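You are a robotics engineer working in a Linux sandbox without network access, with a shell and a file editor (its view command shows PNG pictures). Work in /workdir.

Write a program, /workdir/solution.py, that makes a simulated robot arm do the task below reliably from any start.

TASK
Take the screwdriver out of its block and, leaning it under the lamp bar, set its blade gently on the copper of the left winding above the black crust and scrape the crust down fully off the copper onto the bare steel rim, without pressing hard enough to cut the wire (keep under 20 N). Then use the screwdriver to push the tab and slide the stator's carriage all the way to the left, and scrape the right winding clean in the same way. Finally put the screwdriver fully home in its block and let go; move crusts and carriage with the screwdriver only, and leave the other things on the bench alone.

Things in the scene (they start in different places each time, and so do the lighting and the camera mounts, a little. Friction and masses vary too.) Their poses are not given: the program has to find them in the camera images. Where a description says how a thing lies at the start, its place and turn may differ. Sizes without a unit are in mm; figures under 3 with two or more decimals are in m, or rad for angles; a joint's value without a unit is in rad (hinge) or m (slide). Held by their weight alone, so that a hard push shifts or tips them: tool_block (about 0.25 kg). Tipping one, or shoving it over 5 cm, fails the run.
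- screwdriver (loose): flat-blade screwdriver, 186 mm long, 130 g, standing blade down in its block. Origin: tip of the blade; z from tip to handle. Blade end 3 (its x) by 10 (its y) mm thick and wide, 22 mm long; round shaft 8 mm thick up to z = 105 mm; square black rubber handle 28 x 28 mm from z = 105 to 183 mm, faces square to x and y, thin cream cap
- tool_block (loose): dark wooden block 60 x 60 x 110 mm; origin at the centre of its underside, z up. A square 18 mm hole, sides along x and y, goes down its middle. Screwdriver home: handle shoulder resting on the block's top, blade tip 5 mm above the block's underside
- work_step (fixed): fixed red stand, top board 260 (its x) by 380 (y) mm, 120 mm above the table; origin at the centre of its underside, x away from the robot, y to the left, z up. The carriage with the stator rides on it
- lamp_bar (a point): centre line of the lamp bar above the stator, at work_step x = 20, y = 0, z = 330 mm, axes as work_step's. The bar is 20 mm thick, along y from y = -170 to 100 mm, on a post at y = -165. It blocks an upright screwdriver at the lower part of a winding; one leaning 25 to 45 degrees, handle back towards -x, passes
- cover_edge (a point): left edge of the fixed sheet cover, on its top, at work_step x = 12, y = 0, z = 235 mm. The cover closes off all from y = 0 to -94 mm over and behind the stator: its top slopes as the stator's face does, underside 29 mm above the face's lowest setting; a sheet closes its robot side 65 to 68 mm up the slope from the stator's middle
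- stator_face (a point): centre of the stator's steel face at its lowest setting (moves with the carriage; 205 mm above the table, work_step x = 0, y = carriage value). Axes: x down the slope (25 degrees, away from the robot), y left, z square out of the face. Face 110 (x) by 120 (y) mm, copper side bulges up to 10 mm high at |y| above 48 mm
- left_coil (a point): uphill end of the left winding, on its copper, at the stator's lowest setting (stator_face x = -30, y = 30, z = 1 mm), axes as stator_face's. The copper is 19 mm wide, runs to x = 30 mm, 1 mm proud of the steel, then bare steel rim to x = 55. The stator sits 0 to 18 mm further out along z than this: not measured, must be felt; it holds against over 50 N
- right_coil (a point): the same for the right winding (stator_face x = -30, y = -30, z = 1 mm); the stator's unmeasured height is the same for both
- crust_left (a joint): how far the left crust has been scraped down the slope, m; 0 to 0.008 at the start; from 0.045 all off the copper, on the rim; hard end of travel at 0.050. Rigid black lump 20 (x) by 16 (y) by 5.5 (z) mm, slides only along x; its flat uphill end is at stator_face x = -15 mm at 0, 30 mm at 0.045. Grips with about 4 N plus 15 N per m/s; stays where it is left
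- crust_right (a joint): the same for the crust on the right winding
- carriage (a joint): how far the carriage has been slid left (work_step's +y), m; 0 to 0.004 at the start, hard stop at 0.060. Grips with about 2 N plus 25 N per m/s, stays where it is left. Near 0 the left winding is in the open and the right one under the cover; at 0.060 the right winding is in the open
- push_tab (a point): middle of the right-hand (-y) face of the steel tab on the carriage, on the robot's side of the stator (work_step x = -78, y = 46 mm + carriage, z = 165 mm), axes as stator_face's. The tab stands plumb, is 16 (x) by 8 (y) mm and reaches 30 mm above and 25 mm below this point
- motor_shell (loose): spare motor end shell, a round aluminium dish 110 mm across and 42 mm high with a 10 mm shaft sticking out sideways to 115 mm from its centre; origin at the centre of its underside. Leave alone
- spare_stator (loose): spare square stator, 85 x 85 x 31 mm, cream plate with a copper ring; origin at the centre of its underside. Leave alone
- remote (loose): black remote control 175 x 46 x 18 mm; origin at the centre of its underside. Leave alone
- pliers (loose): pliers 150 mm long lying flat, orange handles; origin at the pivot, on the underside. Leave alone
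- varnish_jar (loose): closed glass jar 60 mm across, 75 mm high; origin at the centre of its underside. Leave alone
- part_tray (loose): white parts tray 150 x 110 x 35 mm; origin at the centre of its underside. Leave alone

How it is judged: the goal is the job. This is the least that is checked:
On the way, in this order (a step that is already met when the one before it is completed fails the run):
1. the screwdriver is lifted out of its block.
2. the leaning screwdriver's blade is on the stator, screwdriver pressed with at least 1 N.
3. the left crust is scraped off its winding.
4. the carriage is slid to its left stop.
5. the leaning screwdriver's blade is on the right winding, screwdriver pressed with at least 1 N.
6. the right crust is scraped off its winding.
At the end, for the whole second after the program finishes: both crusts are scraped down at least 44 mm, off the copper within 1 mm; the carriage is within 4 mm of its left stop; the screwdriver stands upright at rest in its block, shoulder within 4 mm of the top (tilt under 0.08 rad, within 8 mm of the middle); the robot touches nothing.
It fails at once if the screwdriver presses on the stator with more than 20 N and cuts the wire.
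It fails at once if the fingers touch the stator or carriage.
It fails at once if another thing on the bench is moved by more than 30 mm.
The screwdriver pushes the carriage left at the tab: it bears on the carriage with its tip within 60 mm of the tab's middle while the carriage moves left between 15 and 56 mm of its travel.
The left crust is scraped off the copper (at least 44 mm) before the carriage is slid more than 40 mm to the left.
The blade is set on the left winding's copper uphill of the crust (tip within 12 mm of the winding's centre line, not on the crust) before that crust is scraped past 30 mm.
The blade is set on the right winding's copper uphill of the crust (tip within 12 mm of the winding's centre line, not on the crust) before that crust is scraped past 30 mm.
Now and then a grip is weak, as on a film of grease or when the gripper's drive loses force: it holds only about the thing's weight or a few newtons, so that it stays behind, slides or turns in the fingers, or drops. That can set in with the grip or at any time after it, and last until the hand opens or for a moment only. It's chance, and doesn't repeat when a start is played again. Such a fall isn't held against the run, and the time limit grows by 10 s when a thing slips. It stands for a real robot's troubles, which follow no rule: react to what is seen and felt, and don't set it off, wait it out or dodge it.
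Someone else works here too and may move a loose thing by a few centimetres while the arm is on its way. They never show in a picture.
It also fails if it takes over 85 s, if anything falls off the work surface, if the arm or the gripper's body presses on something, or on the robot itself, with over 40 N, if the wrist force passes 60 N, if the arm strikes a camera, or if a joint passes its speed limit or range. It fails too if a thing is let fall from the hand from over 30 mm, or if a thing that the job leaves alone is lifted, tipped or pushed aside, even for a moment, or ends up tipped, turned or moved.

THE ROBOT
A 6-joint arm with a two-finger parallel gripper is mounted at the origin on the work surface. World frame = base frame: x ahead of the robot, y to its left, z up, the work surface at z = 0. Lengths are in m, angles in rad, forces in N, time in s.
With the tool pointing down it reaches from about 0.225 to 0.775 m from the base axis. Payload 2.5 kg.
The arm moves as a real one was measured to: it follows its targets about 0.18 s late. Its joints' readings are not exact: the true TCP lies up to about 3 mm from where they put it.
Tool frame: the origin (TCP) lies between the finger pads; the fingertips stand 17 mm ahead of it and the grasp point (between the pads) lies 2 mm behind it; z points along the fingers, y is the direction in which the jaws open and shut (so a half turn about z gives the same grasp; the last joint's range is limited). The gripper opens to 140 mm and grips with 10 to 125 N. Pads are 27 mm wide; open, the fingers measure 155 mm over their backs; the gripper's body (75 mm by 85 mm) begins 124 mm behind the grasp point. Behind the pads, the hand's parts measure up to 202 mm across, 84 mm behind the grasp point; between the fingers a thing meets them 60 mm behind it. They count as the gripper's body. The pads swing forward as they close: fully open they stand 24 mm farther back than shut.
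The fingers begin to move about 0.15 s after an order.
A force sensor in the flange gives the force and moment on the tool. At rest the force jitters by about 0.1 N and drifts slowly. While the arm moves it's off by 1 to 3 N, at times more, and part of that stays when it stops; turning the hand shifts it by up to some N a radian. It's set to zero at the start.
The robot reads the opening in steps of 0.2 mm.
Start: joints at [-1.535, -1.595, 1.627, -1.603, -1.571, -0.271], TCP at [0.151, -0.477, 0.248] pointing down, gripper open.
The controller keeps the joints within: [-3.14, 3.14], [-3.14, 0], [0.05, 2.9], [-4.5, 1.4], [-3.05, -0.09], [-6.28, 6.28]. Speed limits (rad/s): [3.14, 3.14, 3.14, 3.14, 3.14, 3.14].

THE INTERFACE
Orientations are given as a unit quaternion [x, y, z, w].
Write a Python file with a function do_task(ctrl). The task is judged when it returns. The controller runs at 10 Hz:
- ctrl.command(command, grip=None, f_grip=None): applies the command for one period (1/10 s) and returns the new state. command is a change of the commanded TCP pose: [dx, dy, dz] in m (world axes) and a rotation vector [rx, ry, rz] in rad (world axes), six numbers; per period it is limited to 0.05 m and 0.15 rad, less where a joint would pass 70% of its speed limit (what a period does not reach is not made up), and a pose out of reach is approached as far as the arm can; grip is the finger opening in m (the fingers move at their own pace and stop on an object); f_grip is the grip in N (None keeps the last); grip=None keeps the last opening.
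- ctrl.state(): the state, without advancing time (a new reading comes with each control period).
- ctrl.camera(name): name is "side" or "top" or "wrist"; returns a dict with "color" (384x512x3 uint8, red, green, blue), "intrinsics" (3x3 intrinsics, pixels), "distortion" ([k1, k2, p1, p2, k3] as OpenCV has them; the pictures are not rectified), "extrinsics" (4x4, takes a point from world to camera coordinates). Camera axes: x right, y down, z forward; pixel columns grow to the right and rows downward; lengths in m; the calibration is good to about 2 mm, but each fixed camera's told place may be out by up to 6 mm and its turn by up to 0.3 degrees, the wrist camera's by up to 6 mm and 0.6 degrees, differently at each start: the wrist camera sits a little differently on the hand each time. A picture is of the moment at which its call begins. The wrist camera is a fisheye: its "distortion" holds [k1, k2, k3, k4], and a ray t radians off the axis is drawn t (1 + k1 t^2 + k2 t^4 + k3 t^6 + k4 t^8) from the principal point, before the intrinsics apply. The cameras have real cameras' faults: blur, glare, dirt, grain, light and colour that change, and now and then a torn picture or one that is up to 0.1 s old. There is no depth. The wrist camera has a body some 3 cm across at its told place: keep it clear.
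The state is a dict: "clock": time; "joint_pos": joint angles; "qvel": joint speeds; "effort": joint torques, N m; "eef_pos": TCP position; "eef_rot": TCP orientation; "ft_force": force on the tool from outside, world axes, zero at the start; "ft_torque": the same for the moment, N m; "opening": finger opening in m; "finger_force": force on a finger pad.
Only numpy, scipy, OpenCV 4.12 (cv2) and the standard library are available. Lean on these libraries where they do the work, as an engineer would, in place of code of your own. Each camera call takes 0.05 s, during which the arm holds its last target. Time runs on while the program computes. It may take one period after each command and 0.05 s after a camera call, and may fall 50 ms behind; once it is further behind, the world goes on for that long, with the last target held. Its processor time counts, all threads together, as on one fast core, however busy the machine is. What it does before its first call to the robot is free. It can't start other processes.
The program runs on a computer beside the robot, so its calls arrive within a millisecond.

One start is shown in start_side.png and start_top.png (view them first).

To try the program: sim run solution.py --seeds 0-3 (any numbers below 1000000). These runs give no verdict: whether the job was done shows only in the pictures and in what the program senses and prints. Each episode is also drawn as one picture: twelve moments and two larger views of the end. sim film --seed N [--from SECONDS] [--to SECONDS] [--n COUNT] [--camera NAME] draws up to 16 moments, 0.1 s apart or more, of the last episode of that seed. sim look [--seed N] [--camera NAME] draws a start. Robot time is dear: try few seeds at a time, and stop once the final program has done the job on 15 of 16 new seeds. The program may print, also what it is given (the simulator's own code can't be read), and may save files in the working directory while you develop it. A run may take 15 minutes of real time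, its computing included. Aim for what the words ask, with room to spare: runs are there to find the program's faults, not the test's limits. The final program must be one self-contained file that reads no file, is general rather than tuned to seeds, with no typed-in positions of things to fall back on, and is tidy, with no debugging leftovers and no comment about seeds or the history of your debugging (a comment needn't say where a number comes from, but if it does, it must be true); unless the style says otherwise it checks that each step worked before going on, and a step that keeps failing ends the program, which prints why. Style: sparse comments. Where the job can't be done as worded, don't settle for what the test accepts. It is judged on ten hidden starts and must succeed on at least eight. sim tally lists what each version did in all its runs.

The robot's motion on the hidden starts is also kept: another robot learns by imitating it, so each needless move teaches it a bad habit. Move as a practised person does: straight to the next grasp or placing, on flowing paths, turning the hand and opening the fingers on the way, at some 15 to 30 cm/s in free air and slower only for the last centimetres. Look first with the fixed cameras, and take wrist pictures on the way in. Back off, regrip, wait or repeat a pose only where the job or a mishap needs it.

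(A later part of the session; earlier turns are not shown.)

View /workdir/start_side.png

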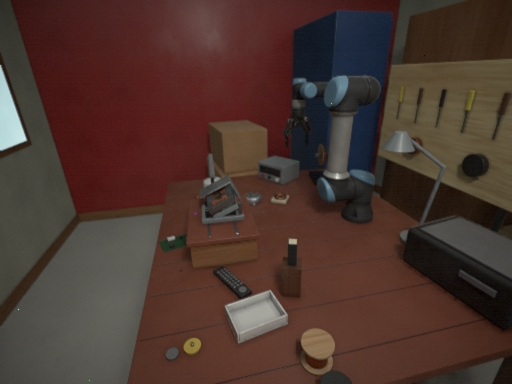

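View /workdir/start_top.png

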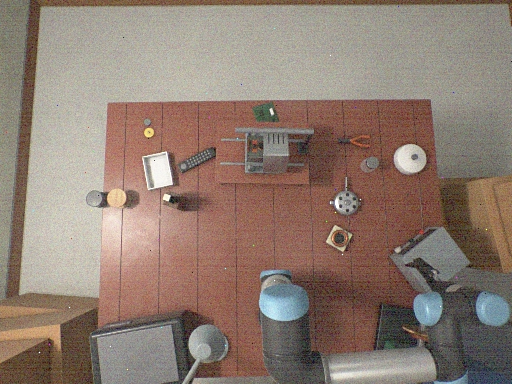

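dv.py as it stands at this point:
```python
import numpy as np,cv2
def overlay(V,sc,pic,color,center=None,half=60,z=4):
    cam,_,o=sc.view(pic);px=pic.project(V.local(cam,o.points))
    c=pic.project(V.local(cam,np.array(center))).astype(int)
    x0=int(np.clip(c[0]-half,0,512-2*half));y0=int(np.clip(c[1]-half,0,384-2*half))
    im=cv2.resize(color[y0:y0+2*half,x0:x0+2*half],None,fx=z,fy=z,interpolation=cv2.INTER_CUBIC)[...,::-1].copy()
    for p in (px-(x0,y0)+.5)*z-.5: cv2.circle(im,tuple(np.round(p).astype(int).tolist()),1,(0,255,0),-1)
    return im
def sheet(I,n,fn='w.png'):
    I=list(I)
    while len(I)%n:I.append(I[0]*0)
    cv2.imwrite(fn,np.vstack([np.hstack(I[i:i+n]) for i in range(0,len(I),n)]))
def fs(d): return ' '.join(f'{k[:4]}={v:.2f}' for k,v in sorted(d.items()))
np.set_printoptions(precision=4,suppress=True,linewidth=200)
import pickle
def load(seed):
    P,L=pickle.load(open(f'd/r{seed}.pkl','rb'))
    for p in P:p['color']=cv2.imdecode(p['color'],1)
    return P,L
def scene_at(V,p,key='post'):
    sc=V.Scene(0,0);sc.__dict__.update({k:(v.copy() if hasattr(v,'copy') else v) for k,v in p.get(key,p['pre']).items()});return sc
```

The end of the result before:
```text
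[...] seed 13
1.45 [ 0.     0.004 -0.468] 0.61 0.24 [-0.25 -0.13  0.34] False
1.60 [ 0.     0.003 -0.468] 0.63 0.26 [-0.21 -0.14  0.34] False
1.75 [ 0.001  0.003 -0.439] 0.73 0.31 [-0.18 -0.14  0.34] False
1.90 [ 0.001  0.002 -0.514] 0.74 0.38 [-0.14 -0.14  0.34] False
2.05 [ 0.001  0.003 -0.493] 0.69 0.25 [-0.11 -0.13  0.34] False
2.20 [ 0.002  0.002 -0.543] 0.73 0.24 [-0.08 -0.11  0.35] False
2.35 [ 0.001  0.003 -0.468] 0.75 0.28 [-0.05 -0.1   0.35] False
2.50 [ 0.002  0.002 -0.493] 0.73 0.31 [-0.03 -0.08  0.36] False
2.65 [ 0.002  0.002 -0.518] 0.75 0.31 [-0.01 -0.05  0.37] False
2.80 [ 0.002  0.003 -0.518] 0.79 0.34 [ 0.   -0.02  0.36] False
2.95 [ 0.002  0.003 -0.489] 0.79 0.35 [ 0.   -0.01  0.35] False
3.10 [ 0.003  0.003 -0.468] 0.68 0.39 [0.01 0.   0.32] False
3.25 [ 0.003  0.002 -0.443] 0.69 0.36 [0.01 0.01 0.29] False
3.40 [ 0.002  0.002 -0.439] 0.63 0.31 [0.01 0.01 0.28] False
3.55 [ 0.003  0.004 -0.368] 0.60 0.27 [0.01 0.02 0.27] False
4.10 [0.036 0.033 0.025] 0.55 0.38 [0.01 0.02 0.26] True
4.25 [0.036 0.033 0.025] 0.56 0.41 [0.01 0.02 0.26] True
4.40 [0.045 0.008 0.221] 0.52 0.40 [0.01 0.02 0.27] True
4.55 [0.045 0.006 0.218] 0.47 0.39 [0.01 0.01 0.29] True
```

```bash
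cd /workdir; cat > st.py <<'E'
import vision as V,sys
from dv import *
I=[]
for seed in sys.argv[1:]:
    P,L=load(seed);C=[];G=[]
    for p in P[2:]:
        if p['pre']['held'] and p['name']=='wrist':
            sc=scene_at(V,p);pic=V.Picture('wrist',p);u=int(round(pic.project(V.local(sc.camera(pic)[0],sc.hand_at(pic)[:3,3]))[0]))
            C.append(p['color'][170:270,u-8:u+9].mean(1));ch=pic.channels[169:271,u-8:u+9];G.append(np.linalg.norm(np.median(ch[2:]-ch[:-2],axis=1),axis=1)/2)
    C=np.array(C).transpose(1,0,2);G=np.clip(np.array(G).T*1200,0,255)[...,None].repeat(3,2)
    I.append(cv2.resize(np.vstack([C,G]).astype('u1'),(600,700),interpolation=cv2.INTER_NEAREST)[...,::-1])
sheet(I,3)
E
python3 st.py 3 9 10 11 12 14
```

View /workdir/w.png

```text
Traceback (most recent call last):
ValueError: not enough values to unpack (expected 2, got 0)

During handling of the above exception, another exception occurred:

Traceback (most recent call last):
  File "/workdir/st.py", line 8, in <module>
    sc=scene_at(V,p);pic=V.Picture('wrist',p);u=int(round(pic.project(V.local(sc.camera(pic)[0],sc.hand_at(pic)[:3,3]))[0]))
                                                                              ~~~~~~~~~^^^^^
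  File "/workdir/vision.py", line 323, in camera
    return self.follow([self.hand_at(picture), "shake", self.mount, "wrist"])
                        ~~~~~~~~~~~~^^^^^^^^^
  File "/workdir/vision.py", line 318, in hand_at
    return picture.told_pose @ np.linalg.inv(self.mount) if picture.name == "wrist" else self.hand
                               ~~~~~~~~~~~~~^^^^^^^^^^^^
numpy.linalg.LinAlgError: 0-dimensional array given. Array must be at least two-dimensional
```

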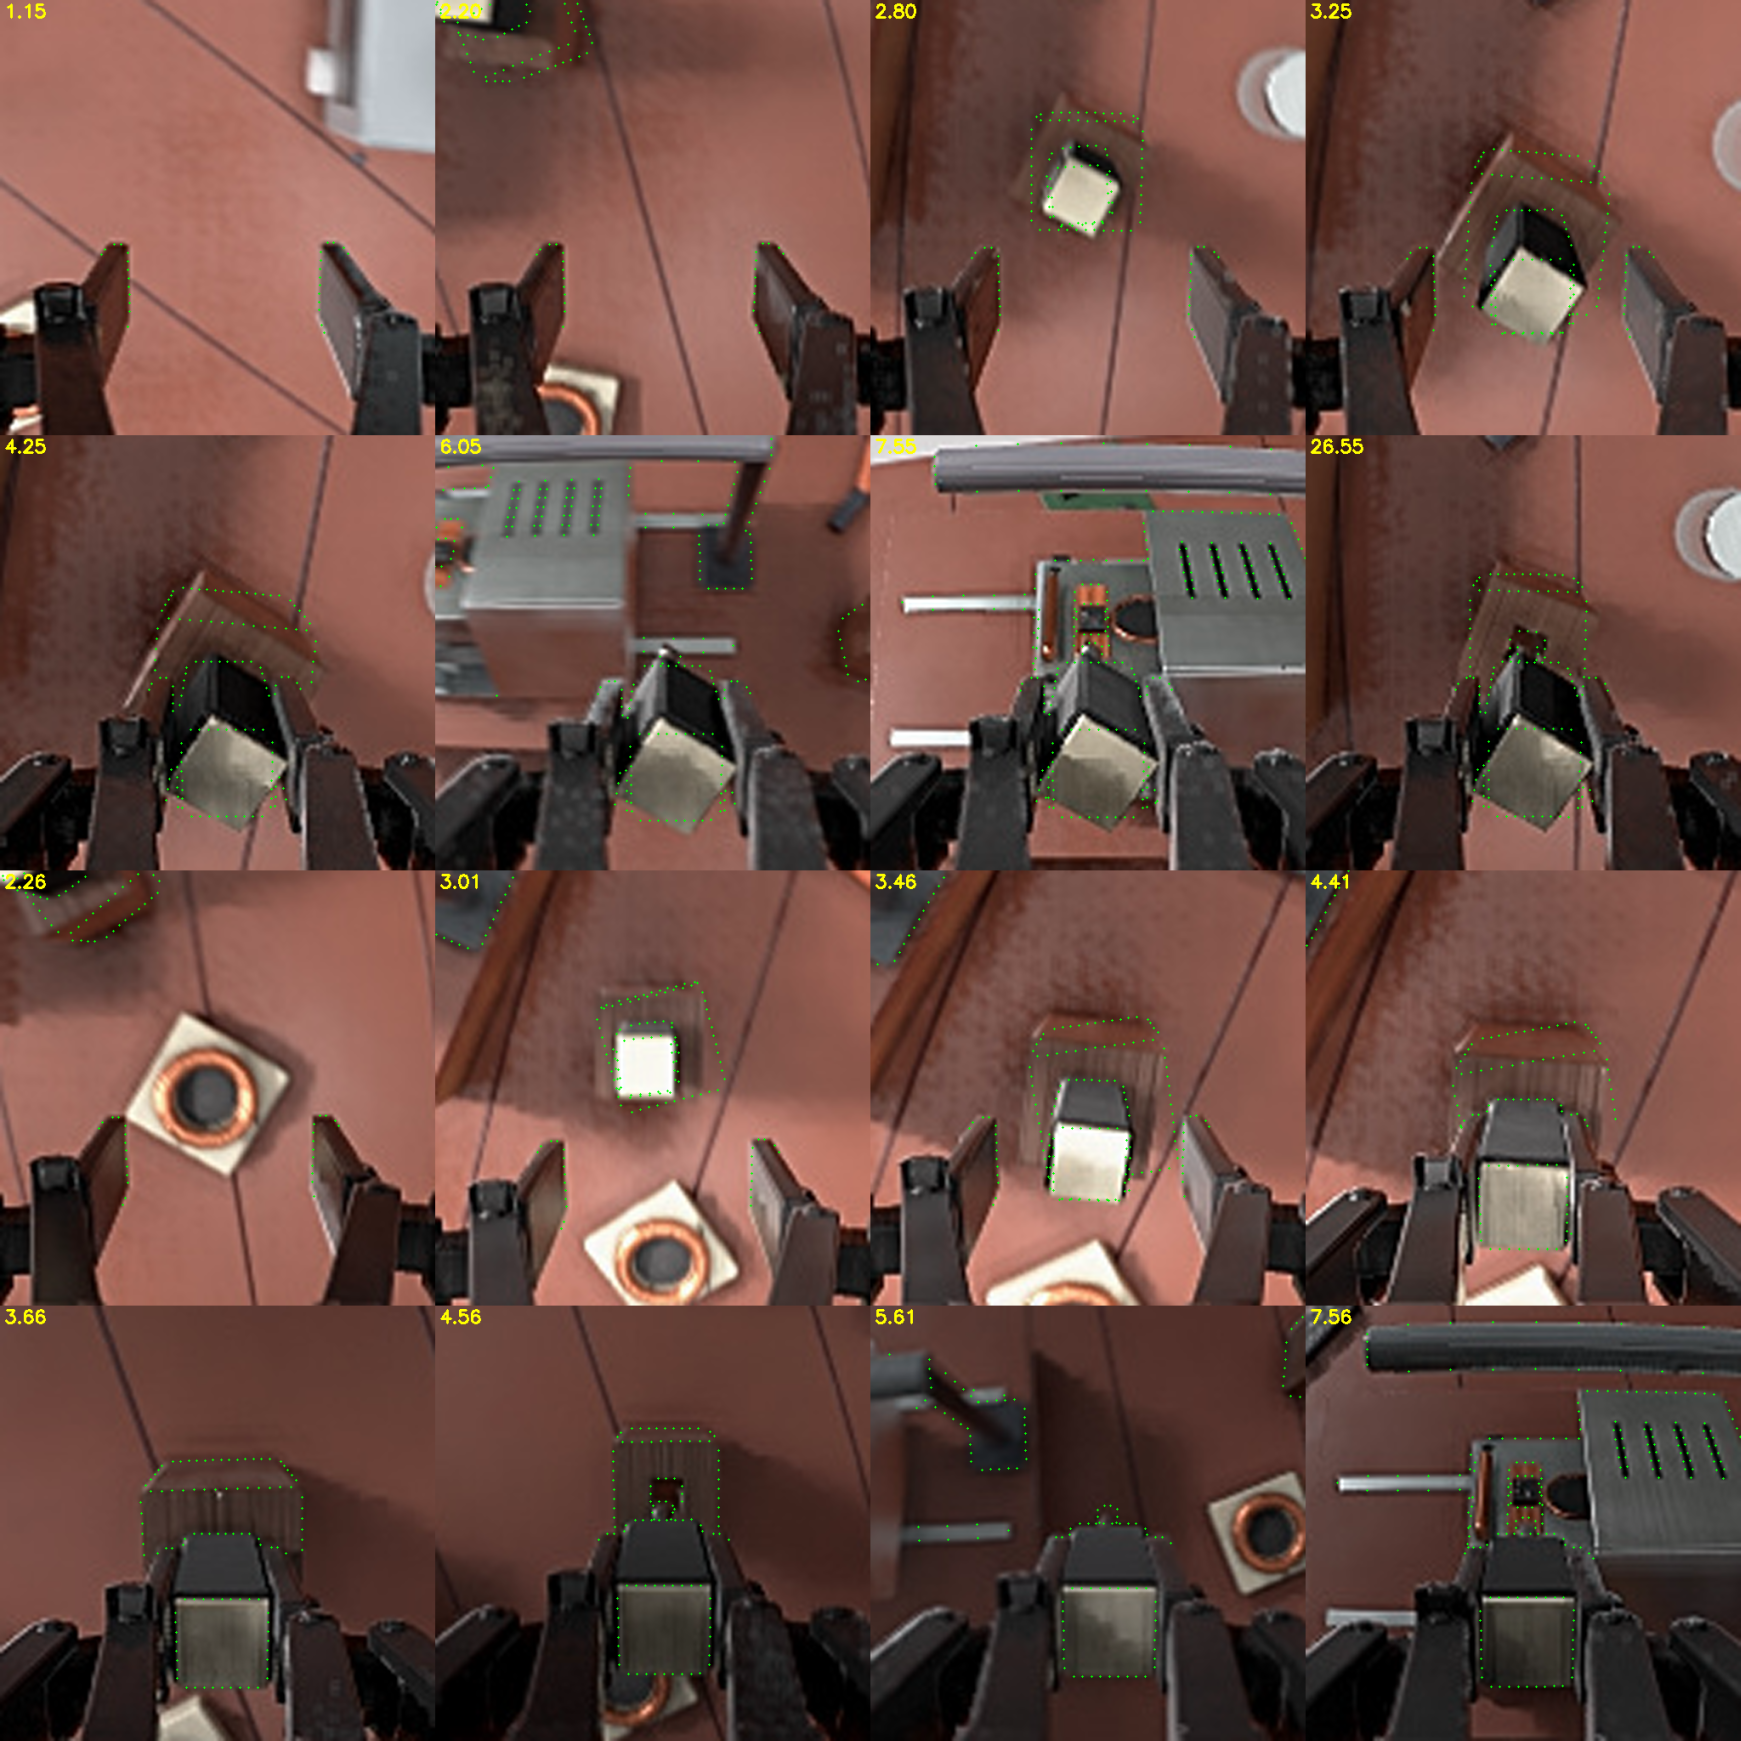

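```bash
cd /workdir; python3 st.py 9 10 11 12 14
```

View /workdir/w.png

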